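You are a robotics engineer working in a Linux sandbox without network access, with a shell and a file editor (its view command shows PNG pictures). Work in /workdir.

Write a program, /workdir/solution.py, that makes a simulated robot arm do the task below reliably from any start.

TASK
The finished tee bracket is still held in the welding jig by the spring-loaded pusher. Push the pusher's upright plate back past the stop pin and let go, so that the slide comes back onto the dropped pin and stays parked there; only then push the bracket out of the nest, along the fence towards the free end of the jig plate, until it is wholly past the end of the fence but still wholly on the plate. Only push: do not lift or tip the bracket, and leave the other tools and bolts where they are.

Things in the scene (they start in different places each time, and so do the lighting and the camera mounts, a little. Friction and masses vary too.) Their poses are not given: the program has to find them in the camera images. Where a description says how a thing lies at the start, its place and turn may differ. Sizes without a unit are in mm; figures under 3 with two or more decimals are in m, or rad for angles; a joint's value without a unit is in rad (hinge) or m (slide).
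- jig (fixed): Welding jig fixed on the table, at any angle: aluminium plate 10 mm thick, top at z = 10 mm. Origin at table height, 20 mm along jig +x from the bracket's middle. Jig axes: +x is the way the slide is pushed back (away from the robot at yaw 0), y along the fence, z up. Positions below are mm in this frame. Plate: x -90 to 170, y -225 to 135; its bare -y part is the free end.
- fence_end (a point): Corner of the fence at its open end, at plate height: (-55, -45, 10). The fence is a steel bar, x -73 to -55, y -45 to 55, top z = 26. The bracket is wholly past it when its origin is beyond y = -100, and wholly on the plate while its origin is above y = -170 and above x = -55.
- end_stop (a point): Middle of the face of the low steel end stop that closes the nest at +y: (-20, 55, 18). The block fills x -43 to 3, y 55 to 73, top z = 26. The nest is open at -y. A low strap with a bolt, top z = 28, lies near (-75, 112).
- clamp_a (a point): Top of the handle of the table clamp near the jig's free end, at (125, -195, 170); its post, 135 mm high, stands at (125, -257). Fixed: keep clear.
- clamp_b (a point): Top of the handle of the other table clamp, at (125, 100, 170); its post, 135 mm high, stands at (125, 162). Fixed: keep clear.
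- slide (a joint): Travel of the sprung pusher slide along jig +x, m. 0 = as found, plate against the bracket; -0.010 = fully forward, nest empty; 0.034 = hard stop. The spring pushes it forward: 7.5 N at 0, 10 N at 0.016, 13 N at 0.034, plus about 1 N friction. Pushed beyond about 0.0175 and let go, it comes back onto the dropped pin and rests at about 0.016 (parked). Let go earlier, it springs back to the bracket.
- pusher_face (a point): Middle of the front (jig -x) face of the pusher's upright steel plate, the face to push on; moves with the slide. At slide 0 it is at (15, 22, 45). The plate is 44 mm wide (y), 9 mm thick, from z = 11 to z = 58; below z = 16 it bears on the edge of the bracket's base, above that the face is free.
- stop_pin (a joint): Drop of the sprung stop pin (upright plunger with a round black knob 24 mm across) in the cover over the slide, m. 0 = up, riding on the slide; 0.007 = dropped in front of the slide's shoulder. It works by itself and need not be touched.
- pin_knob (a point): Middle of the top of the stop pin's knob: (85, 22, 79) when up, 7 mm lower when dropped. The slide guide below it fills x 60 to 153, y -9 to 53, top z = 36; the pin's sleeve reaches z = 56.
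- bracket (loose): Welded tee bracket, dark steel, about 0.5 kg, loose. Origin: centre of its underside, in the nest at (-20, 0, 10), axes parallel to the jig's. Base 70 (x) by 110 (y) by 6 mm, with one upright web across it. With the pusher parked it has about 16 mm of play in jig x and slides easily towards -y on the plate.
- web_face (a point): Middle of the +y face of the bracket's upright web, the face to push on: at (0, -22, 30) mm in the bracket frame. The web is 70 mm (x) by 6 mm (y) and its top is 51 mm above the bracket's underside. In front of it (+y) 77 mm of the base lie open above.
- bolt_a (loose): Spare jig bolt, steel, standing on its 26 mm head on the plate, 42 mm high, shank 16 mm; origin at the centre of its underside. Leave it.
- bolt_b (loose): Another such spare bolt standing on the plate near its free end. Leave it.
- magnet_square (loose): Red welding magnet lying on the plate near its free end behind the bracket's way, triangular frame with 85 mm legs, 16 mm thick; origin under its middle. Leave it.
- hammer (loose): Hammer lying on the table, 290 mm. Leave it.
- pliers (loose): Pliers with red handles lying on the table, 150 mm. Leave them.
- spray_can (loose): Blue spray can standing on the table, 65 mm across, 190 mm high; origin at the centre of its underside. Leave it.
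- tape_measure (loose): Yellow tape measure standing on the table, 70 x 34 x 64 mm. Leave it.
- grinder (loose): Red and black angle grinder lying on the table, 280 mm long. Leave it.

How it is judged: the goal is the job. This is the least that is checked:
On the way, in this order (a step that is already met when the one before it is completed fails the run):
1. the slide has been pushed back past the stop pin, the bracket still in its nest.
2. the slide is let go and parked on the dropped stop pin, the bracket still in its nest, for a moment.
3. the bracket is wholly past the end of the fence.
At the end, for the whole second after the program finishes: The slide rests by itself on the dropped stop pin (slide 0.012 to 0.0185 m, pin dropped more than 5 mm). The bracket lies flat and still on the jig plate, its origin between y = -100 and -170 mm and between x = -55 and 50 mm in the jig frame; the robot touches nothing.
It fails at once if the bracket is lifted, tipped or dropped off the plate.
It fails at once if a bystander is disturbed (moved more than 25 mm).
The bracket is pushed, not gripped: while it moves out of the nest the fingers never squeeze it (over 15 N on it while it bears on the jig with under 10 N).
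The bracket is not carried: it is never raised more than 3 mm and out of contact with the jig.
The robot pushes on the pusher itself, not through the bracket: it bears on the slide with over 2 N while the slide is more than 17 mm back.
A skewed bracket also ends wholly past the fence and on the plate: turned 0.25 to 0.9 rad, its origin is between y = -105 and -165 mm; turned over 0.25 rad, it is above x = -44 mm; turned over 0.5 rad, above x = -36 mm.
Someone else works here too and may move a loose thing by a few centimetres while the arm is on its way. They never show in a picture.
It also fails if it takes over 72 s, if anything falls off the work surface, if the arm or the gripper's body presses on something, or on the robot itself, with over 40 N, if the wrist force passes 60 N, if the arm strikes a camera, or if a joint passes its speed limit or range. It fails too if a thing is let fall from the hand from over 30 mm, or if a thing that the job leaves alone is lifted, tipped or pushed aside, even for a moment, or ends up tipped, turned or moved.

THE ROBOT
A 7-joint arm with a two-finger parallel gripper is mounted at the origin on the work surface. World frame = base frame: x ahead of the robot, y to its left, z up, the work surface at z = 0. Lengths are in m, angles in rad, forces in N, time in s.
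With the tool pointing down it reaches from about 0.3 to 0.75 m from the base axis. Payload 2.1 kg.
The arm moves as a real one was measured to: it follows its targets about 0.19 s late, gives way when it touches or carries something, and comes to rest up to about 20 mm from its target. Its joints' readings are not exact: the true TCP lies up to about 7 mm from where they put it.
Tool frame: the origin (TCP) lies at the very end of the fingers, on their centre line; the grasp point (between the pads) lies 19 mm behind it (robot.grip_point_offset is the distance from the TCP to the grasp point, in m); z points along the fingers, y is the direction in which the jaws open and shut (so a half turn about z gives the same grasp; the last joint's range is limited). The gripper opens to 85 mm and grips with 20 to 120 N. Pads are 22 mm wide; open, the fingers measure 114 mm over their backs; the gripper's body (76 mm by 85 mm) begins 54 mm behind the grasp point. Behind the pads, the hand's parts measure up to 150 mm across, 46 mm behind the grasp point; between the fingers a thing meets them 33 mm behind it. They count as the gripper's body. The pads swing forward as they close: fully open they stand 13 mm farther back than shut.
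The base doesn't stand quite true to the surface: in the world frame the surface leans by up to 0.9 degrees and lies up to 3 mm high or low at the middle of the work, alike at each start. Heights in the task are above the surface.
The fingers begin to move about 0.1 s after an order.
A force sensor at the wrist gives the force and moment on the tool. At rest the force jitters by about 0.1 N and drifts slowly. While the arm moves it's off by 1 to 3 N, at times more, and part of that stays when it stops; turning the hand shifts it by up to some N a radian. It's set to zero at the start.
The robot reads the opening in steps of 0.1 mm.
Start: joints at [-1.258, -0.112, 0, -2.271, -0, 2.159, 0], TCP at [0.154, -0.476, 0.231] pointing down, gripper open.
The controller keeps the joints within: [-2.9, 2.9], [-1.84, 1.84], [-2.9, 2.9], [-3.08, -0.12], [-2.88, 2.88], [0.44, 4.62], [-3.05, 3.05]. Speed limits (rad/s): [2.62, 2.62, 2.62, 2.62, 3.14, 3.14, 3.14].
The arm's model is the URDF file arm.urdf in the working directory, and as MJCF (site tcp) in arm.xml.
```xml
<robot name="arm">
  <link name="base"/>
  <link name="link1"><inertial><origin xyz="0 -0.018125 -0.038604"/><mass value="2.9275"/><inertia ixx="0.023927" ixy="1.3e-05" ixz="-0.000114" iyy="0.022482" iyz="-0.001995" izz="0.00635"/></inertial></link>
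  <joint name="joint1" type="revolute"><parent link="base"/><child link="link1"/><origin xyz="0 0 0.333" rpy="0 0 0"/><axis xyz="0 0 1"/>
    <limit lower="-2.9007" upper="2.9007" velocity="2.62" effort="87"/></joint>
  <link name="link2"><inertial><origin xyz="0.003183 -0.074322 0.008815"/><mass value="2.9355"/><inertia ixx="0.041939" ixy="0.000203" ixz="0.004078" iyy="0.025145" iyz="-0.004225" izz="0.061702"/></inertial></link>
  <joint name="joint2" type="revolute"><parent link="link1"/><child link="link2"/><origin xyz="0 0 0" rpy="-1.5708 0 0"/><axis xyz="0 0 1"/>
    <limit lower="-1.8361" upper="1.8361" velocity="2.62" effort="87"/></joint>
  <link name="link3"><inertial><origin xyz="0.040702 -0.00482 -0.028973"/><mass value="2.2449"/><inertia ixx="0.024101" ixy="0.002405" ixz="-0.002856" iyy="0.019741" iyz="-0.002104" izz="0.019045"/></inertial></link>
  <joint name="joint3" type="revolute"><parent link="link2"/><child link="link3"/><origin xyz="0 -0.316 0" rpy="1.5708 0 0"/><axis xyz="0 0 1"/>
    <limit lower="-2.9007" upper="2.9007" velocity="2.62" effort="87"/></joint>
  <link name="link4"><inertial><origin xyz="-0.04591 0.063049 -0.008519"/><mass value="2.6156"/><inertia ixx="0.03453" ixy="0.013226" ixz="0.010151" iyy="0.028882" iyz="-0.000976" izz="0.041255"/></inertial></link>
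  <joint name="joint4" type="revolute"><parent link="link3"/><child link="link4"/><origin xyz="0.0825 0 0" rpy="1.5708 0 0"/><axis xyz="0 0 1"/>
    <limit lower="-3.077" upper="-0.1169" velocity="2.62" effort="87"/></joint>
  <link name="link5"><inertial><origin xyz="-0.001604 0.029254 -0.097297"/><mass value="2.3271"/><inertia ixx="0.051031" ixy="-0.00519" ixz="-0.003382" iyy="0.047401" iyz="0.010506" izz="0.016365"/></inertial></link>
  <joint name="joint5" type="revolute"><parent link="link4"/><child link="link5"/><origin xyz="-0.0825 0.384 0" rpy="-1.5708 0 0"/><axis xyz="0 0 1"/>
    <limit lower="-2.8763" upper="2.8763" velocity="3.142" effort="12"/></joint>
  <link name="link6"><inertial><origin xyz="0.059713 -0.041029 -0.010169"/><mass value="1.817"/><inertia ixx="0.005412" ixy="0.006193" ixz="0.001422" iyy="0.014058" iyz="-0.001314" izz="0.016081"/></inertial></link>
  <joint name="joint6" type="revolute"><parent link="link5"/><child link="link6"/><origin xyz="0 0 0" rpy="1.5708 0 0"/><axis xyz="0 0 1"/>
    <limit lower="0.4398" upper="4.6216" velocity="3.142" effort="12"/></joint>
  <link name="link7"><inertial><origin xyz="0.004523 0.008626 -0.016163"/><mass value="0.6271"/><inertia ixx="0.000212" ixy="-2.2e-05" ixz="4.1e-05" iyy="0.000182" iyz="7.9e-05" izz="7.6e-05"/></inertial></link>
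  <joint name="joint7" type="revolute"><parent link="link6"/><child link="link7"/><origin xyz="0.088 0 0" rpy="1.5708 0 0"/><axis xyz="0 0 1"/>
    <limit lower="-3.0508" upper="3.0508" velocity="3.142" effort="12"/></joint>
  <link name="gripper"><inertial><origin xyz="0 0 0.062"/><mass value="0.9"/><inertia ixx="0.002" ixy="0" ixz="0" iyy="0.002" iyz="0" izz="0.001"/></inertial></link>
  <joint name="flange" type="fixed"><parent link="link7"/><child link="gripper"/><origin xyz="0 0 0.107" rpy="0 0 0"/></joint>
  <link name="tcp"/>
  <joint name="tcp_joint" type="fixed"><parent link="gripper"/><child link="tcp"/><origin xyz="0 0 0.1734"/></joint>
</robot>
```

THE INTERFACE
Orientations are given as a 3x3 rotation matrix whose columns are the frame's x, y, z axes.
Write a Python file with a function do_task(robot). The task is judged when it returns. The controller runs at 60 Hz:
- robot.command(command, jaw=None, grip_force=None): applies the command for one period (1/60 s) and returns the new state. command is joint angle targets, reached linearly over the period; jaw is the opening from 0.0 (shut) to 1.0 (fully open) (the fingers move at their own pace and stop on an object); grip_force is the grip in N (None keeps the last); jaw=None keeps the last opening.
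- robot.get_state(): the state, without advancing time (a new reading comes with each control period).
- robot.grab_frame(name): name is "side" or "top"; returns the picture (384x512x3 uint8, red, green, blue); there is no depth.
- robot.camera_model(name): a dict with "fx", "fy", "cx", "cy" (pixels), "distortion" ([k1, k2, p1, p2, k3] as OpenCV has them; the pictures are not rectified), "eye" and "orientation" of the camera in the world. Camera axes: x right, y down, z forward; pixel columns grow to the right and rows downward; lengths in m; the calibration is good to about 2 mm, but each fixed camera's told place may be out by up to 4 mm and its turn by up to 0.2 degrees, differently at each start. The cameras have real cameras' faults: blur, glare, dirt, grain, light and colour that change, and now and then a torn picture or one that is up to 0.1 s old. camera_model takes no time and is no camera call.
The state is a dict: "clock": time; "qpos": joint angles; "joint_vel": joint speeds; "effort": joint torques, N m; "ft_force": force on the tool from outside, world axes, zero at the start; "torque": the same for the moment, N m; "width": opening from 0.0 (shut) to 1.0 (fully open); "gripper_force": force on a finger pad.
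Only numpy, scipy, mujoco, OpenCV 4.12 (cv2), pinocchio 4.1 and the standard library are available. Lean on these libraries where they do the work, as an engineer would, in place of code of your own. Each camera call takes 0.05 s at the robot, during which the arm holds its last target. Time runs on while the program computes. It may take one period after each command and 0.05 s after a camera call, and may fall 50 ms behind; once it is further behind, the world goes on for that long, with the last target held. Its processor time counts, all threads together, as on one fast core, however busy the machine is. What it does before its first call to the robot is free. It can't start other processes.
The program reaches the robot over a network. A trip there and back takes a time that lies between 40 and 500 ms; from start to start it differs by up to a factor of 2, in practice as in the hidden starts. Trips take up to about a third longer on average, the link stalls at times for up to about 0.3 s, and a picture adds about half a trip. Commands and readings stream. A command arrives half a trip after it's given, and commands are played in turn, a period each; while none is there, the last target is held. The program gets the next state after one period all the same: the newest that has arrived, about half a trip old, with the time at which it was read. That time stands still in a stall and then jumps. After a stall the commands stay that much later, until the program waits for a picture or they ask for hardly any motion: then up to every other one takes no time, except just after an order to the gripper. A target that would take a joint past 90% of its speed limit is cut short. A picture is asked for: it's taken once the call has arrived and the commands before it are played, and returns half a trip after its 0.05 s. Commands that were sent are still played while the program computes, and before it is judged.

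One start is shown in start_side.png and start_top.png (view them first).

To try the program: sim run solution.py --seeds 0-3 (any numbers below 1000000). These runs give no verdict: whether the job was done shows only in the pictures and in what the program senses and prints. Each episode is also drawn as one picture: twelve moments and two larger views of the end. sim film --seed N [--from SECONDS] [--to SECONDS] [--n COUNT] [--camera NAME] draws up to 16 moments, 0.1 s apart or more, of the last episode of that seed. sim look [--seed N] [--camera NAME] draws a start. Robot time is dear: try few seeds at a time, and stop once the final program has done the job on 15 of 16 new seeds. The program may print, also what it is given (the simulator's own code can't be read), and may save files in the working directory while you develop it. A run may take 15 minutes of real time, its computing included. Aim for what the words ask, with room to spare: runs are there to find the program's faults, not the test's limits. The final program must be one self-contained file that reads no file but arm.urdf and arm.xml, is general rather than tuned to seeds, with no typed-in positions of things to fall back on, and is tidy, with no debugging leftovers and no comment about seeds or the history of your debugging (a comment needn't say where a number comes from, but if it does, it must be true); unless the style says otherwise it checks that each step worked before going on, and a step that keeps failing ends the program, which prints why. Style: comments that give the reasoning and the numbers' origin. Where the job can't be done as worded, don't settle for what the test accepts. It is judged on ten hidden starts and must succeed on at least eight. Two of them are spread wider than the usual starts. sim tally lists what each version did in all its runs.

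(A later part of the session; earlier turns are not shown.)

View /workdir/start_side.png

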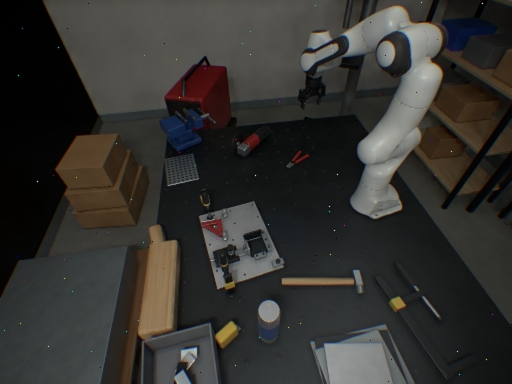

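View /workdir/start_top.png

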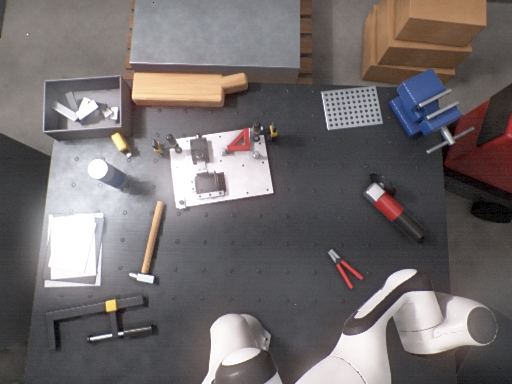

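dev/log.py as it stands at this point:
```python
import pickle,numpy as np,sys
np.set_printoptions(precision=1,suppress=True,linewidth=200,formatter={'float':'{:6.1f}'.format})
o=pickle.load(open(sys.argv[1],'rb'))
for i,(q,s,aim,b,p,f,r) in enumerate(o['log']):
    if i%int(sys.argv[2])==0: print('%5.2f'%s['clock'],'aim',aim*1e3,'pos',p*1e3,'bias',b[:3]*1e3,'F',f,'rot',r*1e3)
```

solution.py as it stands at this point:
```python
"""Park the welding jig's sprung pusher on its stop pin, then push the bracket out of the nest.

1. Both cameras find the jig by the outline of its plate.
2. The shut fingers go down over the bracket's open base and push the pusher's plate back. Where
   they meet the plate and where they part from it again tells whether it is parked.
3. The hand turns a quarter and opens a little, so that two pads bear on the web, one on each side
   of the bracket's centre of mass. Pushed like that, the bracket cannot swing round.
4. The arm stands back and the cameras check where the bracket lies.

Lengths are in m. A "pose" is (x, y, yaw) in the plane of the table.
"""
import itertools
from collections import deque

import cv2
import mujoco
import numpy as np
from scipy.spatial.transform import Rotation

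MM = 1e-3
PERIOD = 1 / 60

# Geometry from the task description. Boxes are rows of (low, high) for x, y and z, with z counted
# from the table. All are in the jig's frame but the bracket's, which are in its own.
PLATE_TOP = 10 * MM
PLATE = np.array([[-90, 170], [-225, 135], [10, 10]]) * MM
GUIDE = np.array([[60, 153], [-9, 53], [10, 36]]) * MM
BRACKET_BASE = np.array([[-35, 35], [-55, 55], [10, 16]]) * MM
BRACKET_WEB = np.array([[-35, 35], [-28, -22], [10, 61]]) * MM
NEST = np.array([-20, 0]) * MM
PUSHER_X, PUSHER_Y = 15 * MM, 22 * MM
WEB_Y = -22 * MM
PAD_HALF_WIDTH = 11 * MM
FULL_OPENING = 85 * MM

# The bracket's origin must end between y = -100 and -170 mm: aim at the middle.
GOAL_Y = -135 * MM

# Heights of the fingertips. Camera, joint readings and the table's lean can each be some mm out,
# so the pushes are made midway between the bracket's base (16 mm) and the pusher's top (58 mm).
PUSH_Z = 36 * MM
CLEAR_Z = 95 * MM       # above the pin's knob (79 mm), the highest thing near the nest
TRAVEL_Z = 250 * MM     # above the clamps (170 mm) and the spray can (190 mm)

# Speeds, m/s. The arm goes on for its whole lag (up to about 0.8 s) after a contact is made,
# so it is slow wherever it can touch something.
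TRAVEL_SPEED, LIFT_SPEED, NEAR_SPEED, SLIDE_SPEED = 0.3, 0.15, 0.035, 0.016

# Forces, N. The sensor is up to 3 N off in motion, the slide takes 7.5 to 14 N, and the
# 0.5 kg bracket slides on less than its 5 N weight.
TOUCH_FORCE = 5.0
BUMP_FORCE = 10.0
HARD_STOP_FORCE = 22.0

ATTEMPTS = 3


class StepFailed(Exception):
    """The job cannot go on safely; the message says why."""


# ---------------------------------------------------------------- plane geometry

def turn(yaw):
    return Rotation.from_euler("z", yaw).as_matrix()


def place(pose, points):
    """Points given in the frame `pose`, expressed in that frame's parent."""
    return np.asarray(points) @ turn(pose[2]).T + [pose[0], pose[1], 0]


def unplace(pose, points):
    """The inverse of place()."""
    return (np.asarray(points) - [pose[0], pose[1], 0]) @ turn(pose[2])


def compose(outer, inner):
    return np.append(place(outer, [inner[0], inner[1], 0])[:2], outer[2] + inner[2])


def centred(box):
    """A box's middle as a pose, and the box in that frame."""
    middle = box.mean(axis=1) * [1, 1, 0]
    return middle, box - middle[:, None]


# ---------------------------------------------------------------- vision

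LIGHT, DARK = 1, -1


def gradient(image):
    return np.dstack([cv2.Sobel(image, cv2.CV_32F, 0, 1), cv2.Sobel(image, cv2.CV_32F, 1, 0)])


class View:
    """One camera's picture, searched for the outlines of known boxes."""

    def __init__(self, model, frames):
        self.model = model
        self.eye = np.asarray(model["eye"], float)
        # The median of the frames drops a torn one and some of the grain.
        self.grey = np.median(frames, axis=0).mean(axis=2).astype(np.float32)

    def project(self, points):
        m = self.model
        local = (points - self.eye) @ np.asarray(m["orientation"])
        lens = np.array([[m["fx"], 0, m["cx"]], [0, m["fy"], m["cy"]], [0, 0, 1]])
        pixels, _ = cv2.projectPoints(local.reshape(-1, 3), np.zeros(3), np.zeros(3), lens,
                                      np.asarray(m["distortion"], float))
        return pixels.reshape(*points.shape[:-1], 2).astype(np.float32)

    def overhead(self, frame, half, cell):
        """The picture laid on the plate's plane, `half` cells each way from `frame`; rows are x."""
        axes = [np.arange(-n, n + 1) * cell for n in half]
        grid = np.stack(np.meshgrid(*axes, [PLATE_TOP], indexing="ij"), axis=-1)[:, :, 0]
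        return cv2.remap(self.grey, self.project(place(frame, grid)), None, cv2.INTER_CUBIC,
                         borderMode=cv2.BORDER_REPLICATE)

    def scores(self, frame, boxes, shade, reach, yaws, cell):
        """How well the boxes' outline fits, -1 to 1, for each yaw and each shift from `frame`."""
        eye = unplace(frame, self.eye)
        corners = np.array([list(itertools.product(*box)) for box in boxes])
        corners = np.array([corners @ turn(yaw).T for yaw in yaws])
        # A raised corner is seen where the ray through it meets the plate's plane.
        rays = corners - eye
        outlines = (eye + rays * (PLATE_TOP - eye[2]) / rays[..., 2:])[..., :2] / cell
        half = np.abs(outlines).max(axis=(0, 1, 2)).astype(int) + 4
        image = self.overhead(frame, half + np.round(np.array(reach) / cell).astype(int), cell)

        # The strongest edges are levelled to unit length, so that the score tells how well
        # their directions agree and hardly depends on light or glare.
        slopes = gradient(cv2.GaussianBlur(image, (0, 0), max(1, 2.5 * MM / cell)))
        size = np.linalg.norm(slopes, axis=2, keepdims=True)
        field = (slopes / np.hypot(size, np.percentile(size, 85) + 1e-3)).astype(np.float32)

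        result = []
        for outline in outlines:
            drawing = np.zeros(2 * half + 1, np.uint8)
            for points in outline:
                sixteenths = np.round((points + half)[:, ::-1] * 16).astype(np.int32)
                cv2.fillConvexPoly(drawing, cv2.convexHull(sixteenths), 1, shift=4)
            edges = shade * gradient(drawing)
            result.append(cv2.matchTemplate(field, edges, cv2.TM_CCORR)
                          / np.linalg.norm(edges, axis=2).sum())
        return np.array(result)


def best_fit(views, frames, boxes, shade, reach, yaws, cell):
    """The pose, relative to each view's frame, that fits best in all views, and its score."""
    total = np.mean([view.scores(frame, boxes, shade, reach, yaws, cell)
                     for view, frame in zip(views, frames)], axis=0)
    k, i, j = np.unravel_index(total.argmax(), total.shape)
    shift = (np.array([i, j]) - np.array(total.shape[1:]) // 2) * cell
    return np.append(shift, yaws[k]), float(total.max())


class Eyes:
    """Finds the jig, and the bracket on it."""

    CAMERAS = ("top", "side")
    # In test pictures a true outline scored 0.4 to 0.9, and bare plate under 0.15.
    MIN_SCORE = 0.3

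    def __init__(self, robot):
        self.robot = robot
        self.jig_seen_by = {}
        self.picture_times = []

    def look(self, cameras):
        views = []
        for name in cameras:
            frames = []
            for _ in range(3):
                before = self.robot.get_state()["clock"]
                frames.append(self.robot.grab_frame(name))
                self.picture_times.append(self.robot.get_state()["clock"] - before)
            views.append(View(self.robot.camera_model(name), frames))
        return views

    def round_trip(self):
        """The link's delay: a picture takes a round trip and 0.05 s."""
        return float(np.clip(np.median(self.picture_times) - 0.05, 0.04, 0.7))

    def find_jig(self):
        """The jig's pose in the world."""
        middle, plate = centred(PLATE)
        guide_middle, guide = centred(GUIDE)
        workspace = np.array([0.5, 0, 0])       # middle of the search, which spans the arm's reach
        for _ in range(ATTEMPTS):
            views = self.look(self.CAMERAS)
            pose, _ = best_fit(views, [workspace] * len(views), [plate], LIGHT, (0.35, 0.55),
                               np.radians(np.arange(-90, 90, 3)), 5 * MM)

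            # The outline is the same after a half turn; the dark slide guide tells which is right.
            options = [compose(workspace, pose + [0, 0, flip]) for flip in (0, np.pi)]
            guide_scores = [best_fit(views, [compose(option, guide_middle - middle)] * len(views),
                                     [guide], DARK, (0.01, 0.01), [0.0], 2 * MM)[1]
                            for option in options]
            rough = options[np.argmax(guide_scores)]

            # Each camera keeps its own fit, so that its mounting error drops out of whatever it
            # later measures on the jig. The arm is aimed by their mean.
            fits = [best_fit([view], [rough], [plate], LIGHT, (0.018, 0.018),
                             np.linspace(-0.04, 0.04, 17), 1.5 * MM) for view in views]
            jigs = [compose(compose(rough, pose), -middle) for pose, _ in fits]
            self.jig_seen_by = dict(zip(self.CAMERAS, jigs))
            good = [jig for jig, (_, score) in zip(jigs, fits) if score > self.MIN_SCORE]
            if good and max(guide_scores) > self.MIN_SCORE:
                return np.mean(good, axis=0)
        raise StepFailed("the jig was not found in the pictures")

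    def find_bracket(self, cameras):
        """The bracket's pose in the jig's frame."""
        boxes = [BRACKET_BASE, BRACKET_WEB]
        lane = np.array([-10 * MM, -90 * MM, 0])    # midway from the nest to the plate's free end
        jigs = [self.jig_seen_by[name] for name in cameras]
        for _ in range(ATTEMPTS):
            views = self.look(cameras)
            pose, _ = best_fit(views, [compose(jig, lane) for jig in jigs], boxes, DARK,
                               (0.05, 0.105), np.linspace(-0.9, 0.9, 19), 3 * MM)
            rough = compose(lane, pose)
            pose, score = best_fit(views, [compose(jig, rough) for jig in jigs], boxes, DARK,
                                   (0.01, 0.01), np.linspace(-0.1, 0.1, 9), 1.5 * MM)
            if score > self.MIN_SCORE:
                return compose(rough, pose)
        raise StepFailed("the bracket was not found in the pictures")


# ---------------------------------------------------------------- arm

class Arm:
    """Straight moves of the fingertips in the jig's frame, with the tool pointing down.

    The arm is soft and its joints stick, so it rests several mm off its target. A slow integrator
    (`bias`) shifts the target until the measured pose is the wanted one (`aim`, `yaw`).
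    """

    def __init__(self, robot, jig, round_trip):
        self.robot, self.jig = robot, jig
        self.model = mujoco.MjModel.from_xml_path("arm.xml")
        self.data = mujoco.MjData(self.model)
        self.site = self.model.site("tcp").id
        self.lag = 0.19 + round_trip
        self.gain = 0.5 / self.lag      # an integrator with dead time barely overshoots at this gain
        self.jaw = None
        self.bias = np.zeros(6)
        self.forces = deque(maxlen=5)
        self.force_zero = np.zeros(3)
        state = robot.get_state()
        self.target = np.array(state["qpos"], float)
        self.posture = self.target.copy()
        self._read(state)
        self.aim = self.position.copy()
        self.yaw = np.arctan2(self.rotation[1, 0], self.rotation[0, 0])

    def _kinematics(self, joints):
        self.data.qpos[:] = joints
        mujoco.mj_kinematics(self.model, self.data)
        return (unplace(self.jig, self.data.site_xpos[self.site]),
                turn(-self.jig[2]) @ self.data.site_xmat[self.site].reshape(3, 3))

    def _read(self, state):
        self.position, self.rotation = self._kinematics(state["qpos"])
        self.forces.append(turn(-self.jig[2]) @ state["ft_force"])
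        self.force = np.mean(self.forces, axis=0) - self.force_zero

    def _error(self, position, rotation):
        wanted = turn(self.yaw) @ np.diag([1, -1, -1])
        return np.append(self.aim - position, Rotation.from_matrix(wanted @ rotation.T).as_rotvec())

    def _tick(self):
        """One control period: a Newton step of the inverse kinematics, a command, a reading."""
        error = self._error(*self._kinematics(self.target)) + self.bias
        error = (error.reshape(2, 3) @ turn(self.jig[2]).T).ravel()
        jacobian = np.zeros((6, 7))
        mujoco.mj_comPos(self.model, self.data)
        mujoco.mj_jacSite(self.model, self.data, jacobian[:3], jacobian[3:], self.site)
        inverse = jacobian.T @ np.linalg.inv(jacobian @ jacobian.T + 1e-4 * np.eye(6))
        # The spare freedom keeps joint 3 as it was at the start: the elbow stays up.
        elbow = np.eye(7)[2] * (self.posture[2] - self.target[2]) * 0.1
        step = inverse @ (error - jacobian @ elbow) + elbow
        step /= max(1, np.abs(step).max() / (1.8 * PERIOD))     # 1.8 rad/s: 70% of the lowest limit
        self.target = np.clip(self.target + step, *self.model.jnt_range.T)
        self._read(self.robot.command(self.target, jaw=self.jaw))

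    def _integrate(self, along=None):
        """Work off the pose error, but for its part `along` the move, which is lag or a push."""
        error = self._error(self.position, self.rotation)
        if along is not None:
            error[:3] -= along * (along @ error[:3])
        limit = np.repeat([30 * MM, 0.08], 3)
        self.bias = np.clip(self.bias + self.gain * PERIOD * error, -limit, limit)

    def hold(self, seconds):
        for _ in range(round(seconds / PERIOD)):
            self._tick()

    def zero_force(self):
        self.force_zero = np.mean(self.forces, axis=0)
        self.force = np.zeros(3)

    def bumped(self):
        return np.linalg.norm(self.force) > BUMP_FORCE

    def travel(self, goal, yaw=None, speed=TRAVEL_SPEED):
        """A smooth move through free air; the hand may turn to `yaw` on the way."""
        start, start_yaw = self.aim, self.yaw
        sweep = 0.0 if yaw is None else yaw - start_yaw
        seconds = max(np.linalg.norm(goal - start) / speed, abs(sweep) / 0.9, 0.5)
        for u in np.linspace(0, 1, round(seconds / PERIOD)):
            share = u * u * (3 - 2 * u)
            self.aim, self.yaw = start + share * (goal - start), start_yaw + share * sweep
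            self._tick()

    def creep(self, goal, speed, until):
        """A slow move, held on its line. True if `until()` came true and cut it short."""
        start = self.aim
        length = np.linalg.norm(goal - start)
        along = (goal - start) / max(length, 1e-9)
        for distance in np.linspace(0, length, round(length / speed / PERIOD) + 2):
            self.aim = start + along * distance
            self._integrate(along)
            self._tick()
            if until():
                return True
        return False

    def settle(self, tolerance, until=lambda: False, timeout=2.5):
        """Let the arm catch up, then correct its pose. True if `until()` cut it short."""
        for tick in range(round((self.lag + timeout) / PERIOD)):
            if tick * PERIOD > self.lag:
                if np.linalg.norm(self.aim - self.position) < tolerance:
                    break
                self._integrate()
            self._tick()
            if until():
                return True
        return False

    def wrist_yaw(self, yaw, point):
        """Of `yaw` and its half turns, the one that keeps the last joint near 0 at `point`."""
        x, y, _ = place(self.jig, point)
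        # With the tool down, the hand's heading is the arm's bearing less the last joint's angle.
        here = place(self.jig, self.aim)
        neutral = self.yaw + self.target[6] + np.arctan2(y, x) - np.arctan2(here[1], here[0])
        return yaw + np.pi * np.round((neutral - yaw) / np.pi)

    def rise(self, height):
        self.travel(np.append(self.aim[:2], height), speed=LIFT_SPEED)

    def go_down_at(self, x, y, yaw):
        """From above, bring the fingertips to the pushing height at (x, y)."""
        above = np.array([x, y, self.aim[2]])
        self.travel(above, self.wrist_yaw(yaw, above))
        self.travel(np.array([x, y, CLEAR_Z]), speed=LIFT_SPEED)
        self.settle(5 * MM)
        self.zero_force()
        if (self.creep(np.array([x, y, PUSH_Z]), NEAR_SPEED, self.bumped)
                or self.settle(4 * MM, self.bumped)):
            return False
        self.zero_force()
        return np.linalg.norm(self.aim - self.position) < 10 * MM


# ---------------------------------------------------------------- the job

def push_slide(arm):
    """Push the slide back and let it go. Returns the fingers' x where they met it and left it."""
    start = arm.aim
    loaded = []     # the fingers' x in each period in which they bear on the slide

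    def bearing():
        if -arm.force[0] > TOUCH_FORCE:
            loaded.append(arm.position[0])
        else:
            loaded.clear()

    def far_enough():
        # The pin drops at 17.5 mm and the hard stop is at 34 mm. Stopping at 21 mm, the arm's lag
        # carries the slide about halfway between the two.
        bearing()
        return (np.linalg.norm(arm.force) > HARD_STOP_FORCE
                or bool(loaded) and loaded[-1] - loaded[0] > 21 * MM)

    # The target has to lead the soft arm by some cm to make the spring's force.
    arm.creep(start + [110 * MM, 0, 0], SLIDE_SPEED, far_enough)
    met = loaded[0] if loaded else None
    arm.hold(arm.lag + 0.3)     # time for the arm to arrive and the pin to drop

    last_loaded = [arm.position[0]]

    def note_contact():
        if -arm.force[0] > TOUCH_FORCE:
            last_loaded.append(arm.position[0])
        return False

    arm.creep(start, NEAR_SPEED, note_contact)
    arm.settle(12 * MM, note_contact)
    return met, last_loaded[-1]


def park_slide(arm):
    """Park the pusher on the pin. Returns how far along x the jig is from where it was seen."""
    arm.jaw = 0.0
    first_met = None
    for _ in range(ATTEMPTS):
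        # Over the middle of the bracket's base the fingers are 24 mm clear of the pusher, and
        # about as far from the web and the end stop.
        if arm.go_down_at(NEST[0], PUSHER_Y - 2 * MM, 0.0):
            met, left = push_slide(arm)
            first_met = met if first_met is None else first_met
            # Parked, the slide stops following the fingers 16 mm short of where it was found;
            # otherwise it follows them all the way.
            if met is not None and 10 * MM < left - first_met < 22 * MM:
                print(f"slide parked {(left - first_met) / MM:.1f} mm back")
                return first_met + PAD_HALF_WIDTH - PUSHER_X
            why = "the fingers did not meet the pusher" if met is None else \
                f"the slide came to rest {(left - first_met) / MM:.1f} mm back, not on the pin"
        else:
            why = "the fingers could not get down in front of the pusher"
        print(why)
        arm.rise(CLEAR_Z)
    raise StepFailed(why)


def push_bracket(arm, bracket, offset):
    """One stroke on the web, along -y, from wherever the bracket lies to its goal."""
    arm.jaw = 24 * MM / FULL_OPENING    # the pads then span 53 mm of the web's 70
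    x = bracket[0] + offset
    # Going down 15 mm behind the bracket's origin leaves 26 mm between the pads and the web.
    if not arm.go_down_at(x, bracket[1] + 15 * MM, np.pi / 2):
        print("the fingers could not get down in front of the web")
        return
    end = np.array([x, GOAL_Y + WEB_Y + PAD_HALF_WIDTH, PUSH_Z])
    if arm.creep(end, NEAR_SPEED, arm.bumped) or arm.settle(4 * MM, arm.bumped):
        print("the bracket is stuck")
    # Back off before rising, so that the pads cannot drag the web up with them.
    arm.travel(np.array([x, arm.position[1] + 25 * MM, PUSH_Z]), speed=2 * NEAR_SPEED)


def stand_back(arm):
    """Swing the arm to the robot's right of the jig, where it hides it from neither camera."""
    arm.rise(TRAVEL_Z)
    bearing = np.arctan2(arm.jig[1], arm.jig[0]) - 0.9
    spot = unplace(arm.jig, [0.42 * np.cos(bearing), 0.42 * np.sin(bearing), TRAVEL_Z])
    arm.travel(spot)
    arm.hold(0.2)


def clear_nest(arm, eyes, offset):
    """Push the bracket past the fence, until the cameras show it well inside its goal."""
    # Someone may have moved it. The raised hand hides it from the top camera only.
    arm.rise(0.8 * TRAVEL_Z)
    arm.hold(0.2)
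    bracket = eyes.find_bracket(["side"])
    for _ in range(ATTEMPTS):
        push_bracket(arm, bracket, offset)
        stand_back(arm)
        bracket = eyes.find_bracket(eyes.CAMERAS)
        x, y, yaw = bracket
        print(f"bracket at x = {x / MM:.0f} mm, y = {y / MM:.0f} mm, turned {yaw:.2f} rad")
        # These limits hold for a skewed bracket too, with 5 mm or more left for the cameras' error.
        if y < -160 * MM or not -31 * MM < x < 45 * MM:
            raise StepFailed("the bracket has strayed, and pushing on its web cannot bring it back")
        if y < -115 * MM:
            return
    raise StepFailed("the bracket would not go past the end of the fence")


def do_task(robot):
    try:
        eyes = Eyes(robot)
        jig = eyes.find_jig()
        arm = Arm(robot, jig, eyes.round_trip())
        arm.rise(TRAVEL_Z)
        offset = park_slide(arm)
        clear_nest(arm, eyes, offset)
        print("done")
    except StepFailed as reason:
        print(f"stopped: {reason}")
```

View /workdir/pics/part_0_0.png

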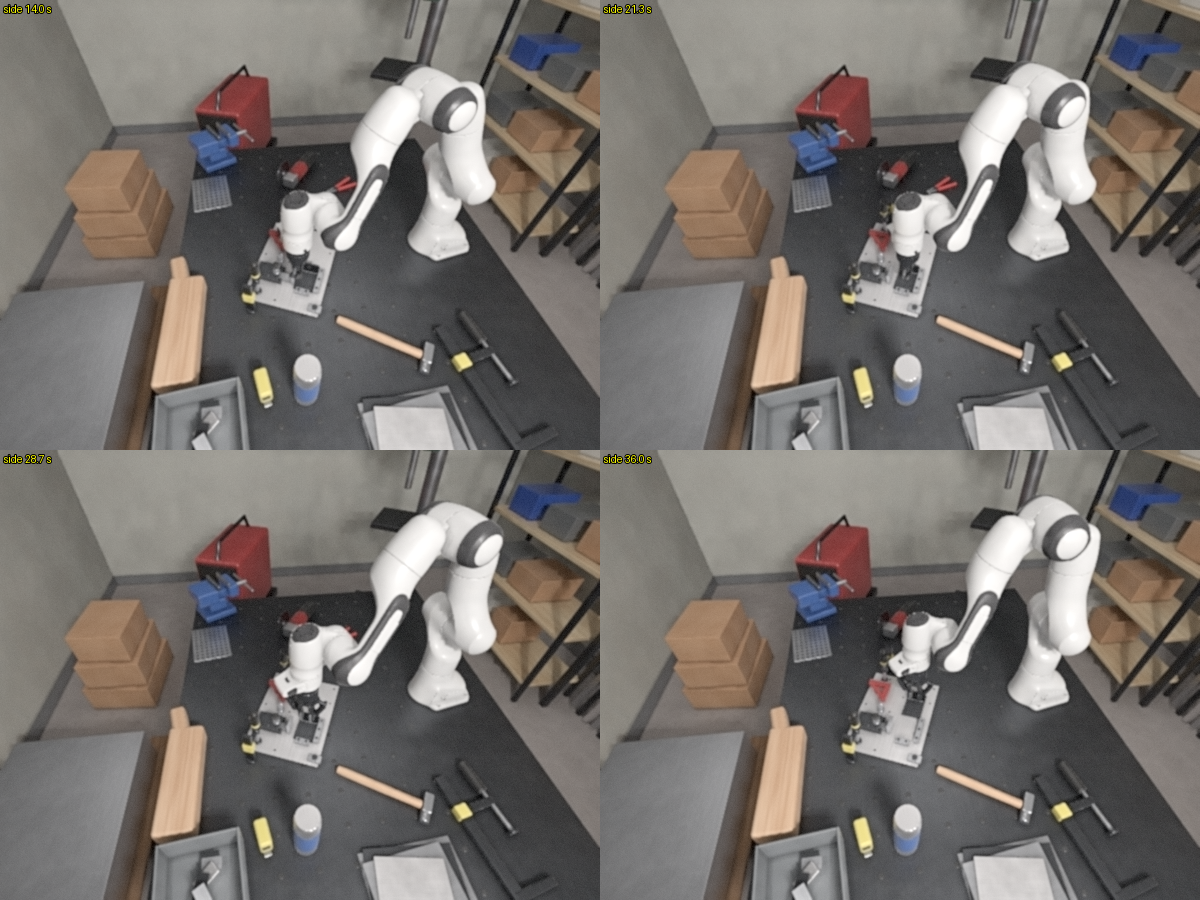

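```bash
cd /workdir; python - <<'E'
s=open('solution.py').read()
def rep(a,b):
    global s
    assert s.count(a)==1,a
    s=s.replace(a,b)
rep('''    The arm is soft and its joints stick, so it rests several mm off its target. A slow integrator
    (`bias`) shifts the target until the measured pose is the wanted one (`aim`, `yaw`).
    """
''','''    The arm is soft and its joints stick, so left alone it strays about 10 mm from its path. The
    commands therefore lead each joint by what its friction takes (`lead`), and a slow integrator
    (`bias`) shifts them until the measured pose is the wanted one (`aim`, `yaw`).
    """

    # Half the change in each joint's logged torque when it reverses at low speed, N m.
    FRICTION = np.array([1.07, 1.18, 0.70, 1.03, 0.78, 0.72, 0.54])
    # Springs at the joints (N m/rad) and at the flange (N/m, N m/rad) that roughly reproduce
    # those torques from the logged following error.
    JOINT_STIFFNESS = np.diag([40, 30, 50, 25, 35, 25, 10])
    FLANGE_STIFFNESS = np.diag([400, 400, 400, 15, 15, 15])
    # Joint 3 is the spare freedom. Hardly using it keeps the elbow up.
    MOBILITY = np.diag([1, 1, 0.02, 1, 1, 1, 1])
''')
rep('''        self.bias = np.zeros(6)
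''','''        self.bias = np.zeros(6)
        self.heading = np.zeros(7)      # which way each joint last went, -1 to 1
        self.lead = np.zeros(7)
''')
rep('''        self.posture = self.target.copy()
''','')
rep('''        self.site = self.model.site("tcp").id
''','''        self.site = self.model.site("tcp").id
        self.flange = self.model.body("gripper").id
''')
rep('''self.rotation[0, 0])
''','''self.rotation[0, 0])
        self.last_wish = self._wish()
''')
a=s.index('    def _tick(self):'); b=s.index('    def _integrate(')
s=s[:a]+'''    def _wish(self):
        return np.array([*self.aim, 0, 0, self.yaw])

    def _tick(self):
        """One control period: a Newton step of the inverse kinematics, a command, a reading."""
        error = self._error(*self._kinematics(self.target)) + self.bias
        at_tcp, at_flange = np.zeros((2, 6, 7))
        mujoco.mj_comPos(self.model, self.data)
        mujoco.mj_jacSite(self.model, self.data, at_tcp[:3], at_tcp[3:], self.site)
        mujoco.mj_jacBody(self.model, self.data, at_flange[:3], at_flange[3:], self.flange)
        jacobian = np.kron(np.eye(2), turn(-self.jig[2])) @ at_tcp
        inverse = self.MOBILITY @ jacobian.T @ np.linalg.inv(
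            jacobian @ self.MOBILITY @ jacobian.T + 1e-4 * np.eye(6))
        step = inverse @ error
        step /= max(1, np.abs(step).max() / (1.6 * PERIOD))     # 1.6 rad/s: 60% of the lowest limit
        self.target = self.target + step

        # A joint counts as reversed once the path has turned it back by 4 mrad. Only 80% of the
        # friction is made up for, and smoothly, since too much would make the joints jump.
        wish = self._wish()
        self.heading = np.clip(self.heading + inverse @ (wish - self.last_wish) / 0.002, -1, 1)
        self.last_wish = wish
        stiffness = self.JOINT_STIFFNESS + at_flange.T @ self.FLANGE_STIFFNESS @ at_flange
        lead = np.linalg.solve(stiffness, 0.8 * self.FRICTION * self.heading)
        self.lead += 0.2 * (lead - self.lead)

        command = np.clip(self.target + self.lead, *self.model.jnt_range.T)
        self._read(self.robot.command(command, jaw=self.jaw))

'''+s[b:]
rep('''        error = self._error(self.position, self.rotation)
        if along''','''        if np.linalg.norm(self.force) > TOUCH_FORCE:
            return      # in contact it would only wind up, and throw the fingers when they let go
        error = self._error(self.position, self.rotation)
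        if along''')
rep('''        """The bracket's pose in the jig's frame."""
''','''        """The bracket's pose in the jig's frame, or None if these pictures do not show it."""
''')
a=s.index('        for _ in range(ATTEMPTS):\n            views = self.look(cameras)'); b=s.index('# ---------------------------------------------------------------- arm')
s=s[:a]+'''        views = self.look(cameras)
        pose, _ = best_fit(views, [compose(jig, lane) for jig in jigs], boxes, DARK,
                           (0.05, 0.105), np.linspace(-0.9, 0.9, 19), 3 * MM)
        rough = compose(lane, pose)
        pose, score = best_fit(views, [compose(jig, rough) for jig in jigs], boxes, DARK,
                               (0.01, 0.01), np.linspace(-0.1, 0.1, 9), 1.5 * MM)
        return compose(rough, pose) if score > self.MIN_SCORE else None


'''+s[b:]
rep('''def stand_back(arm):
    """Swing the arm to the robot's right of the jig, where it hides it from neither camera."""
''','''def stand_back_and_look(arm, eyes):
    """Swing the arm to the right of the jig, out of both cameras' way, and find the bracket."""
''')
rep('''    arm.travel(spot)
    arm.hold(0.2)
''','''    arm.travel(spot)
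    arm.hold(0.2)
    for _ in range(ATTEMPTS):
        bracket = eyes.find_bracket(eyes.CAMERAS)
        if bracket is not None:
            return bracket
    raise StepFailed("the bracket was not found in the pictures")
''')
rep('''    # Someone may have moved it. The raised hand hides it from the top camera only.
''','''    # Someone may have moved it. The side camera sees under the raised hand; if it has any doubt
    # that the bracket is still in the nest, the arm makes way for both cameras.
''')
rep('''    bracket = eyes.find_bracket(["side"])
''','''    bracket = eyes.find_bracket(["side"])
    if bracket is None or np.linalg.norm(bracket[:2] - NEST) > 8 * MM:
        bracket = stand_back_and_look(arm, eyes)
''')
rep('''        stand_back(arm)
        bracket = eyes.find_bracket(eyes.CAMERAS)
''','''        bracket = stand_back_and_look(arm, eyes)
''')
open('solution.py','w').write(s)
E
cat solution.py dev/wrap.txt dev/touch.txt > dev/run.py; sim run dev/run.py --seeds 11,17 | tee /tmp/o; for f in $(grep -o 'data/run.*' /tmp/o | head -1); do python dev/log.py $f 20; done
```

```text
seed 11: ran (42.98 s, 1.2 s of it while the program computed)
  peaks (forces smoothed over 0.04 s; joint_speed as a share of its limit): {'wrist_N': 12.88, 'joint_speed': 0.45}
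  printed:
    jig [ 0.51894546  0.10632746 -0.38651914] lag 0.4233
    base top felt at z 0.01735377686060147
    slide parked 15.8 mm back
    offset 0.006047176293403428 t 22.6167
    bracket [-0.0175 -0.0015  0.    ] {'top': array([ 0.51517576,  0.10697116, -0.38651914]), 'side': array([ 0.52271517,  0.10568377, -0.38651914])}
    bracket [-0.0205 -0.1365  0.    ] 
    bracket at x = -21 mm, y = -136 mm, turned 0.00 rad
    done
    data/run_14940341465.pkl
seed 17: ran (41.45 s, 0.78 s of it while the program computed)
  peaks (forces smoothed over 0.04 s; joint_speed as a share of its limit): {'wrist_N': 13.12, 'joint_speed': 0.43}
  printed:
    jig [ 0.49458815 -0.05455667 -0.40887902] lag 0.44835
    base top felt at z 0.01785908980867415
    slide parked 15.7 mm back
    offset 0.006810073153917712 t 22.2583
    bracket [-1.75000000e-02  2.60208521e-18  0.00000000e+00] {'top': array([ 0.49207751, -0.05097593, -0.40887902]), 'side': array([ 0.49709878, -0.05813741, -0.40887902])}
    bracket [-0.0205 -0.1335  0.    ] 
    bracket at x = -21 mm, y = -134 mm, turned 0.00 rad
    done
    data/run_14938857617.pkl
seed 11 drawn, picture: /workdir/pics/film_4_11.png
seed 17 drawn, picture: /workdir/pics/film_4_17.png
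2 run
 2.66 aim [-119.4 -676.0  229.1] pos [-119.4 -676.0  229.1] bias [   0.0    0.0    0.0] F [  -0.1   -0.1    0.0] rot [  -3.4   -2.8    0.0]
 2.98 aim [-119.4 -676.0  245.2] pos [-119.5 -675.8  228.9] bias [   0.0    0.0    0.0] F [   0.1   -0.1    0.3] rot [  -3.9   -3.2    0.0]
 3.33 aim [-117.9 -665.9  250.0] pos [-119.2 -676.2  233.2] bias [   0.0    0.0    0.0] F [   0.1   -0.1   -0.8] rot [  -2.6   -2.2   12.7]
 3.65 aim [-107.6 -593.8  250.0] pos [-117.3 -673.4  244.4] bias [   0.0    0.0    0.0] F [  -0.1   -1.2    0.7] rot [   2.0    1.9   96.5]
 4.00 aim [ -90.4 -473.1  250.0] pos [-102.9 -613.1  241.6] bias [   0.0    0.0    0.0] F [   0.0    0.7   -0.0] rot [  -5.2   -6.7  166.2]
 4.32 aim [ -69.7 -328.0  250.0] pos [ -97.4 -560.0  243.3] bias [   0.0    0.0    0.0] F [  -1.2   -1.9   -2.1] rot [  -3.8   -4.1  281.2]
 4.67 aim [ -49.0 -182.9  250.0] pos [ -74.7 -422.1  244.6] bias [   0.0    0.0    0.0] F [  -1.5   -0.4   -0.2] rot [  -3.7  -10.5  299.3]
 4.99 aim [ -31.7  -62.2  250.0] pos [ -62.9 -276.5  246.8] bias [   0.0    0.0    0.0] F [   1.6   -1.4   -0.5] rot [   0.5   -0.1  271.6]
 5.32 aim [ -21.4    9.9  250.0] pos [ -50.2 -140.6  248.6] bias [   0.0    0.0    0.0] F [   0.6   -1.0    0.8] rot [  -7.6   11.7  188.7]
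 5.63 aim [ -20.0   20.0  240.9] pos [ -35.9  -38.3  246.8] bias [   0.0    0.0    0.0] F [  -0.1    0.2    0.3] rot [ -10.5    4.9   72.8]
 5.97 aim [ -20.0   20.0  178.2] pos [ -23.8   19.6  242.2] bias [   0.0    0.0    0.0] F [   0.6    1.1   -0.0] rot [  -7.0    0.2    1.8]
 6.31 aim [ -20.0   20.0  110.6] pos [ -21.6   22.3  222.5] bias [   0.0    0.0    0.0] F [   0.7   -0.3    1.1] rot [  -4.5   -1.4   -1.7]
 6.64 aim [ -20.0   20.0   95.0] pos [ -22.8   21.0  150.0] bias [   0.0    0.0    0.0] F [  -0.7    1.0   -0.3] rot [  -3.1   -2.5   -3.1]
 6.99 aim [ -20.0   20.0   95.0] pos [ -24.3   20.1   89.7] bias [   0.2   -0.0    0.2] F [   1.7   -0.3   -0.3] rot [   0.9   -8.4   -3.4]
 7.33 aim [ -20.0   20.0   95.0] pos [ -23.7   20.6   84.9] bias [   1.8   -0.1    4.0] F [   0.0   -0.0    0.3] rot [  -0.1   -7.3   -3.2]
 7.66 aim [ -20.0   20.0   95.0] pos [ -23.2   20.7   85.1] bias [   3.1   -0.4    7.9] F [  -0.0   -0.1    0.3] rot [   0.0   -5.5   -2.7]
 7.98 aim [ -20.0   20.0   95.0] pos [ -21.7   21.6   88.1] bias [   4.1   -0.8   11.3] F [  -0.1   -0.1   -0.0] rot [  -2.6    0.0   -2.1]
 8.33 aim [ -20.0   20.0   91.5] pos [ -20.2   22.5   91.5] bias [   4.5   -1.6   12.7] F [  -0.3   -0.4    0.2] rot [  -5.9    5.8   -1.7]
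 8.66 aim [ -20.0   20.0   80.0] pos [ -19.6   22.7   92.8] bias [   4.4   -2.7   12.7] F [  -0.6   -0.2   -0.2] rot [  -6.9    8.2   -1.5]
 8.99 aim [ -20.0   20.0   68.4] pos [ -20.1   21.2   90.0] bias [   4.2   -3.6   12.7] F [  -0.4   -0.5    0.5] rot [  -2.5    4.8   -0.6]
 9.32 aim [ -20.0   20.0   56.8] pos [ -21.6   19.3   78.3] bias [   4.7   -3.5   12.7] F [  -0.6   -0.0    0.2] rot [   4.5   -3.7    0.1]
 9.66 aim [ -20.0   20.0   45.3] pos [ -20.7   19.0   66.6] bias [   5.2   -3.2   12.7] F [  -0.5   -0.1    0.0] rot [   4.4   -4.1    0.6]
 9.96 aim [ -20.0   20.0   36.0] pos [ -19.8   19.1   56.4] bias [   5.3   -2.9   12.7] F [  -1.0   -0.4    0.9] rot [   2.9   -2.6    0.9]
10.32 aim [ -20.0   20.0   36.0] pos [ -19.3   19.0   44.5] bias [   5.3   -2.9   12.7] F [   0.1   -0.1    0.2] rot [   2.0   -1.7    1.1]
10.66 aim [ -20.0   20.0   36.0] pos [ -19.3   18.9   42.8] bias [   5.1   -2.4   10.3] F [  -0.5    0.1    0.1] rot [   1.9   -1.8    1.2]
10.99 aim [ -20.0   20.0   36.0] pos [ -19.0   19.2   42.2] bias [   4.7   -2.1    7.7] F [  -0.3    0.0   -0.0] rot [   0.9   -0.3    1.0]
11.33 aim [ -19.7   20.0   36.0] pos [ -19.0   19.3   39.6] bias [   4.3   -1.8    5.8] F [   0.0    0.1   -0.0] rot [   0.6   -0.0    0.9]
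11.64 aim [ -14.4   20.0   36.0] pos [ -19.1   19.2   37.4] bias [   4.3   -1.5    4.9] F [  -0.2    0.4   -0.0] rot [   0.6   -0.2    0.8]
11.99 aim [  -9.1   20.0   36.0] pos [ -13.9   17.9   36.8] bias [   4.3   -0.9    4.6] F [  -0.6    0.4    0.2] rot [   0.3    2.2    6.1]
12.32 aim [  -3.8   20.0   36.0] pos [  -7.5   18.9   36.0] bias [   4.3   -0.2    4.4] F [  -0.3    0.2    0.1] rot [  -2.1    5.5    7.8]
12.65 aim [   1.6   20.0   36.0] pos [  -2.0   19.7   35.7] bias [   4.3    0.0    4.5] F [  -0.5    0.2   -0.0] rot [  -1.9    4.9    4.7]
12.97 aim [   6.9   20.0   36.0] pos [   3.0   19.9   35.8] bias [   4.3    0.1    4.6] F [  -0.7    0.3    0.1] rot [  -0.8    3.3    2.0]
13.32 aim [  12.2   20.0   36.0] pos [   8.7   20.0   35.9] bias [   4.3    0.1    4.7] F [  -0.7    0.2    0.2] rot [   0.1    1.8    0.2]
13.66 aim [  17.6   20.0   36.0] pos [  10.0   19.8   35.9] bias [   4.3    0.2    4.7] F [  -2.8    0.4    0.7] rot [   3.9   -3.5   -1.5]
13.99 aim [  22.9   20.0   36.0] pos [  10.0   19.6   35.9] bias [   4.3    0.3    4.8] F [  -4.9    0.6    1.5] rot [   8.7  -10.2   -3.4]
14.33 aim [  28.2   20.0   36.0] pos [  10.1   19.5   36.0] bias [   4.3    0.3    4.8] F [  -7.6    0.7    2.5] rot [  12.6  -15.7   -5.0]
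14.66 aim [  33.5   20.0   36.0] pos [  10.5   19.3   36.1] bias [   4.3    0.3    4.8] F [  -9.5    0.6    3.2] rot [  15.9  -21.6   -6.3]
14.99 aim [  38.9   20.0   36.0] pos [  14.3   19.2   36.2] bias [   4.3    0.3    4.8] F [  -9.8    0.8    3.6] rot [  17.1  -24.0   -6.7]
15.32 aim [  44.2   20.0   36.0] pos [  18.3   19.1   36.2] bias [   4.3    0.3    4.8] F [ -10.4    0.5    3.7] rot [  18.2  -26.3   -6.8]
15.67 aim [  49.5   20.0   36.0] pos [  21.7   19.0   36.3] bias [   4.3    0.3    4.8] F [ -11.1    0.7    4.0] rot [  19.2  -28.3   -6.9]
15.98 aim [  54.8   20.0   36.0] pos [  25.3   18.9   36.4] bias [   4.3    0.3    4.8] F [ -11.5    0.2    3.9] rot [  20.3  -30.5   -7.1]
16.29 aim [  60.2   20.0   36.0] pos [  30.6   18.8   36.5] bias [   4.3    0.3    4.8] F [ -11.0   -0.1    3.7] rot [  19.8  -30.5   -6.8]
16.67 aim [  60.7   20.0   36.0] pos [  35.2   18.6   36.6] bias [   4.3    0.3    4.8] F [ -12.2    0.0    4.1] rot [  21.2  -33.1   -6.9]
16.99 aim [  60.7   20.0   36.0] pos [  38.1   18.6   36.6] bias [   4.3    0.3    4.8] F [ -12.5    0.0    4.5] rot [  22.0  -34.7   -6.8]
17.32 aim [  52.6   20.0   36.0] pos [  38.2   18.6   36.6] bias [   4.3    0.3    4.8] F [ -12.4   -0.2    4.5] rot [  22.1  -34.9   -6.8]
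17.66 aim [  41.0   20.0   36.0] pos [  36.3   18.6   36.5] bias [   4.3    0.3    4.8] F [ -10.5    0.2    5.8] rot [  22.4  -35.9   -8.4]
17.96 aim [  29.4   20.0   36.0] pos [  28.3   18.7   36.4] bias [   4.3    0.3    4.8] F [ -10.2   -0.3    5.9] rot [  20.6  -32.3  -12.1]
18.32 aim [  17.7   20.0   36.0] pos [  25.8   19.3   36.1] bias [   4.3    0.3    4.8] F [  -3.6   -0.3    2.6] rot [   9.9  -16.1   -9.3]
18.54 aim [   6.1   20.0   36.0] pos [  25.2   20.1   34.7] bias [   4.3    0.4    5.1] F [   0.2   -0.1    0.8] rot [   2.1   -5.0   -7.7]
18.99 aim [  -5.5   20.0   36.0] pos [  15.4   21.3   33.3] bias [   4.3   -0.0    6.2] F [  -0.2    0.4    0.3] rot [  -0.8   -0.5   -5.8]
19.30 aim [ -17.1   20.0   36.0] pos [   6.0   21.1   33.9] bias [   4.3   -0.5    7.1] F [  -0.2    0.5    0.1] rot [  -1.1    0.7   -3.1]
19.65 aim [ -20.0   20.0   36.0] pos [  -6.5   20.7   35.3] bias [   4.3   -0.6    7.3] F [  -0.1    0.1    0.0] rot [  -0.6    0.9   -1.0]
20.00 aim [ -20.0   20.0   34.4] pos [ -16.3   20.1   36.5] bias [   3.5   -0.6    7.3] F [  -0.2   -0.1    0.3] rot [   0.0    0.9   -0.3]
20.32 aim [ -20.0   20.0   30.4] pos [ -17.3   19.5   36.3] bias [   2.3   -0.6    7.3] F [  -0.0    0.3    0.5] rot [  -0.4    1.5    0.1]
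20.67 aim [ -20.0   20.0   26.4] pos [ -18.5   18.9   34.2] bias [   1.5   -0.2    7.3] F [  -0.1   -0.2    0.4] rot [  -0.8    1.7    0.7]
20.99 aim [ -20.0   20.0   22.4] pos [ -19.2   19.2   30.1] bias [   1.0    0.2    7.3] F [  -0.8    0.0    0.5] rot [  -0.7    0.8    0.9]
21.32 aim [ -20.0   20.0   18.5] pos [ -19.8   19.3   26.2] bias [   0.8    0.5    7.3] F [   0.1    0.4    0.7] rot [  -0.8    0.1    1.0]
21.67 aim [ -20.0   20.0   14.5] pos [ -20.3   19.4   22.1] bias [   0.9    0.7    7.3] F [  -0.4    0.0    0.3] rot [  -1.0   -0.4    1.2]
21.99 aim [ -20.0   20.0   10.5] pos [ -20.6   19.3   18.2] bias [   1.1    1.0    7.3] F [  -0.6    0.5    0.6] rot [  -1.3   -0.8    1.5]
22.29 aim [ -20.0   20.0   20.8] pos [ -20.6   19.3   17.4] bias [   1.1    1.1    7.3] F [  -2.4   -1.3    4.9] rot [  -1.3   -0.4    1.8]
22.66 aim [ -20.0   20.0   36.5] pos [ -20.4   19.6   17.9] bias [   1.1    1.1    7.3] F [  -0.6   -0.3    0.8] rot [  -1.7    0.6    1.6]
22.99 aim [ -20.0   20.0   79.6] pos [ -19.3   21.2   34.0] bias [   1.1    1.1    7.3] F [  -0.1    0.7    1.2] rot [  -1.9    4.1   -0.6]
23.30 aim [ -20.0   20.0  152.9] pos [ -19.9   20.6   56.8] bias [   1.1    1.1    7.3] F [   0.2    0.1   -1.4] rot [   2.1    1.1    0.9]
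23.66 aim [ -20.0   20.0  199.0] pos [ -16.2   23.3  131.1] bias [   1.1    1.1    7.3] F [  -0.5    0.8   -0.3] rot [   2.7    2.7    5.2]
24.92 aim [ -20.0   20.0  200.0] pos [ -19.1   21.0  205.1] bias [   1.1    1.1    7.3] F [  -0.5    0.2    0.6] rot [  -0.3    8.4   12.1]
25.23 aim [ -18.8   19.1  200.0] pos [ -19.1   21.0  205.1] bias [   1.1    1.1    7.3] F [  -0.1    0.1    0.4] rot [  -1.1    8.4  211.9]
25.59 aim [ -16.7   17.5  200.0] pos [ -19.1   21.1  205.1] bias [   1.1    1.1    7.3] F [  -0.9   -0.6    0.7] rot [  -2.2    8.0  423.3]
25.92 aim [ -14.3   15.6  200.0] pos [ -17.4   18.7  204.8] bias [   1.1    1.1    7.3] F [  -0.9    0.5    0.3] rot [  -2.9    6.5  523.8]
26.25 aim [ -12.3   14.1  200.0] pos [ -15.7   16.3  202.0] bias [   1.1    1.1    7.3] F [   0.6    0.2    0.5] rot [   0.2    2.1  454.1]
26.58 aim [ -11.5   13.5  200.0] pos [ -13.2   15.2  201.1] bias [   1.1    1.1    7.3] F [   0.0    0.3    1.1] rot [   0.5    0.8  230.4]
26.90 aim [ -11.5   13.5  153.3] pos [ -12.2   14.6  201.1] bias [   1.1    1.1    7.3] F [  -0.5    0.4    0.6] rot [   0.4    0.8   35.5]
27.25 aim [ -11.5   13.5   95.7] pos [ -11.8   15.2  168.5] bias [   1.1    1.1    7.3] F [   0.6    0.1    1.6] rot [  -4.0    4.1   14.0]
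27.58 aim [ -11.5   13.5   95.0] pos [ -14.9   13.5   99.6] bias [   1.1    1.1    7.3] F [  -1.0   -0.2   -1.5] rot [   1.4   -6.3   11.0]
27.89 aim [ -11.5   13.5   95.0] pos [ -14.4   14.0   90.2] bias [   1.9    1.0    8.5] F [  -0.4    0.5    0.4] rot [   1.5   -7.1   10.6]
28.26 aim [ -11.5   13.5   95.0] pos [ -14.0   14.2   90.4] bias [   3.0    0.7   10.3] F [  -0.4    0.4    0.6] rot [   1.0   -5.3    9.6]
28.59 aim [ -11.5   13.5   93.8] pos [ -13.5   14.2   90.6] bias [   3.9    0.4   11.8] F [  -0.0    0.0   -0.0] rot [   1.2   -3.5    8.4]
28.90 aim [ -11.5   13.5   82.3] pos [ -12.5   14.0   92.1] bias [   4.5    0.2   11.8] F [   0.3   -0.5   -0.1] rot [   0.5   -0.6    7.9]
29.23 aim [ -11.5   13.5   70.7] pos [ -11.0   14.1   92.2] bias [   4.6    0.0   11.8] F [   0.0   -0.2   -0.2] rot [  -1.0    4.1    6.9]
29.57 aim [ -11.5   13.5   59.1] pos [ -10.3   14.1   82.2] bias [   4.2   -0.3   11.8] F [   0.3   -0.4    0.1] rot [  -1.1    4.9    5.7]
29.92 aim [ -11.5   13.5   47.6] pos [ -10.6   13.9   69.7] bias [   3.9   -0.5   11.8] F [   0.5    0.4    0.2] rot [  -0.1    2.9    4.7]
30.26 aim [ -11.5   13.5   36.0] pos [ -11.1   13.6   58.1] bias [   3.6   -0.6   11.8] F [  -0.1   -0.2   -0.4] rot [   0.4    1.5    3.7]
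30.57 aim [ -11.5   13.5   36.0] pos [ -11.4   13.5   47.5] bias [   3.6   -0.6   11.8] F [   0.2    0.4   -0.0] rot [   0.5    0.8    2.6]
30.93 aim [ -11.5   13.5   36.0] pos [ -11.8   13.2   41.6] bias [   3.7   -0.5   10.2] F [   0.2   -0.1   -0.1] rot [   1.0   -0.4    2.2]
31.23 aim [ -11.5   13.5   36.0] pos [ -11.6   13.4   41.6] bias [   3.8   -0.4    7.9] F [   0.2   -0.2    0.1] rot [   0.4    0.5    2.1]
31.59 aim [ -11.5   11.2   36.0] pos [ -11.6   13.5   39.4] bias [   3.9   -0.4    6.1] F [  -0.1    0.1    0.1] rot [   0.2    0.6    1.8]
31.92 aim [ -11.5   -0.5   36.0] pos [ -11.6   13.0   37.6] bias [   3.9   -0.4    5.2] F [   0.1    0.4    0.1] rot [   0.3    0.3    1.2]
32.23 aim [ -11.5  -12.1   36.0] pos [  -9.0    2.1   34.3] bias [   3.4   -0.4    5.3] F [  -0.1   -0.3    0.3] rot [   0.9   -1.0  -16.9]
32.59 aim [ -11.5  -23.8   36.0] pos [  -8.9  -10.3   33.6] bias [   2.3   -0.4    6.2] F [  -0.0    0.3   -0.6] rot [   1.2   -1.1  -15.5]
32.92 aim [ -11.5  -35.4   36.0] pos [  -9.2  -19.8   34.2] bias [   1.4   -0.4    7.1] F [   0.6    1.3   -1.0] rot [  -0.5    2.0  -10.2]
33.25 aim [ -11.5  -47.0   36.0] pos [ -10.0  -31.7   35.2] bias [   0.6   -0.4    7.6] F [   0.4    1.4   -0.5] rot [  -0.4    2.0   -4.9]
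33.59 aim [ -11.5  -58.7   36.0] pos [ -10.8  -43.4   36.1] bias [   0.2   -0.4    7.7] F [   0.7    0.9   -0.5] rot [  -1.4    0.9   -1.1]
33.92 aim [ -11.5  -70.3   36.0] pos [ -11.3  -54.7   36.4] bias [   0.1   -0.4    7.5] F [   0.9    0.8   -0.6] rot [  -1.1    0.2    0.2]
34.26 aim [ -11.5  -82.0   36.0] pos [ -11.9  -66.5   36.4] bias [   0.2   -0.4    7.4] F [   0.3    0.9   -1.1] rot [  -0.3   -0.7    0.5]
34.58 aim [ -11.5  -93.6   36.0] pos [ -12.1  -77.7   36.3] bias [   0.4   -0.4    7.3] F [  -0.0    1.2    0.0] rot [   0.3   -1.1    0.4]
34.73 aim [ -11.5 -105.3   36.0] pos [ -12.1  -83.9   36.3] bias [   0.6   -0.4    7.1] F [   0.1    1.6   -1.1] rot [   0.5   -1.1    0.4]
35.24 aim [ -11.5 -116.9   36.0] pos [ -12.2  -96.8   36.3] bias [   0.9   -0.4    7.0] F [   0.0    1.6   -0.8] rot [   0.7   -0.9    0.2]
35.58 aim [ -11.5 -128.5   36.0] pos [ -11.8 -107.5   36.3] bias [   1.1   -0.4    6.9] F [   0.1    1.3   -0.8] rot [   0.5   -0.7   -0.0]
35.90 aim [ -11.5 -140.2   36.0] pos [ -11.7 -119.2   36.4] bias [   1.2   -0.4    6.7] F [   0.3    0.8    0.3] rot [   0.7   -0.9   -0.3]
36.25 aim [ -11.5 -146.0   36.0] pos [ -11.7 -131.3   36.4] bias [   1.3   -0.4    6.6] F [  -0.2    0.7    0.1] rot [   0.4   -0.8   -0.4]
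36.58 aim [ -11.5 -145.6   36.0] pos [ -11.6 -142.8   36.4] bias [   1.3   -0.5    6.6] F [   0.0    0.9   -0.1] rot [   0.1   -0.7   -0.2]
36.92 aim [ -11.5 -121.3   36.0] pos [ -11.8 -145.7   36.4] bias [   1.3   -0.5    6.6] F [   0.4    0.7   -0.4] rot [   0.2   -0.4    0.3]
37.25 aim [ -11.5 -117.0   47.6] pos [ -12.5 -127.1   38.4] bias [   1.3   -0.5    6.6] F [   0.4   -0.5    0.4] rot [  -2.2    5.7   -6.1]
37.59 aim [ -11.5 -117.0  104.2] pos [ -12.5 -116.8   42.4] bias [   1.3   -0.5    6.6] F [  -0.0   -0.5   -1.1] rot [   0.0    0.4   -8.9]
37.91 aim [ -11.5 -117.0  178.3] pos [  -9.0 -115.9   86.2] bias [   1.3   -0.5    6.6] F [  -0.1    0.7   -1.4] rot [   1.7   -4.7   -2.1]
38.25 aim [ -11.5 -117.0  236.5] pos [  -8.6 -115.8  166.2] bias [   1.3   -0.5    6.6] F [  -0.5   -0.6   -1.8] rot [  -0.1   -0.7    0.3]
38.58 aim [ -12.3 -125.6  250.0] pos [ -10.8 -116.2  231.4] bias [   1.3   -0.5    6.6] F [   0.1    0.9    0.2] rot [  -2.7    4.9    0.1]
38.92 aim [ -23.2 -239.5  250.0] pos [ -11.6 -121.9  252.5] bias [   1.3   -0.5    6.6] F [  -0.2    1.5    0.2] rot [  -2.7    5.0   -2.4]
39.25 aim [ -36.7 -380.6  250.0] pos [ -13.3 -224.6  248.3] bias [   1.3   -0.5    6.6] F [   1.6    2.5    0.2] rot [  -1.2   -8.9   -0.7]
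39.57 aim [ -40.8 -422.8  250.0] pos [ -31.3 -365.4  251.9] bias [   1.3   -0.5    6.6] F [   1.8    1.3    0.4] rot [  -9.8    1.4    6.4]
```

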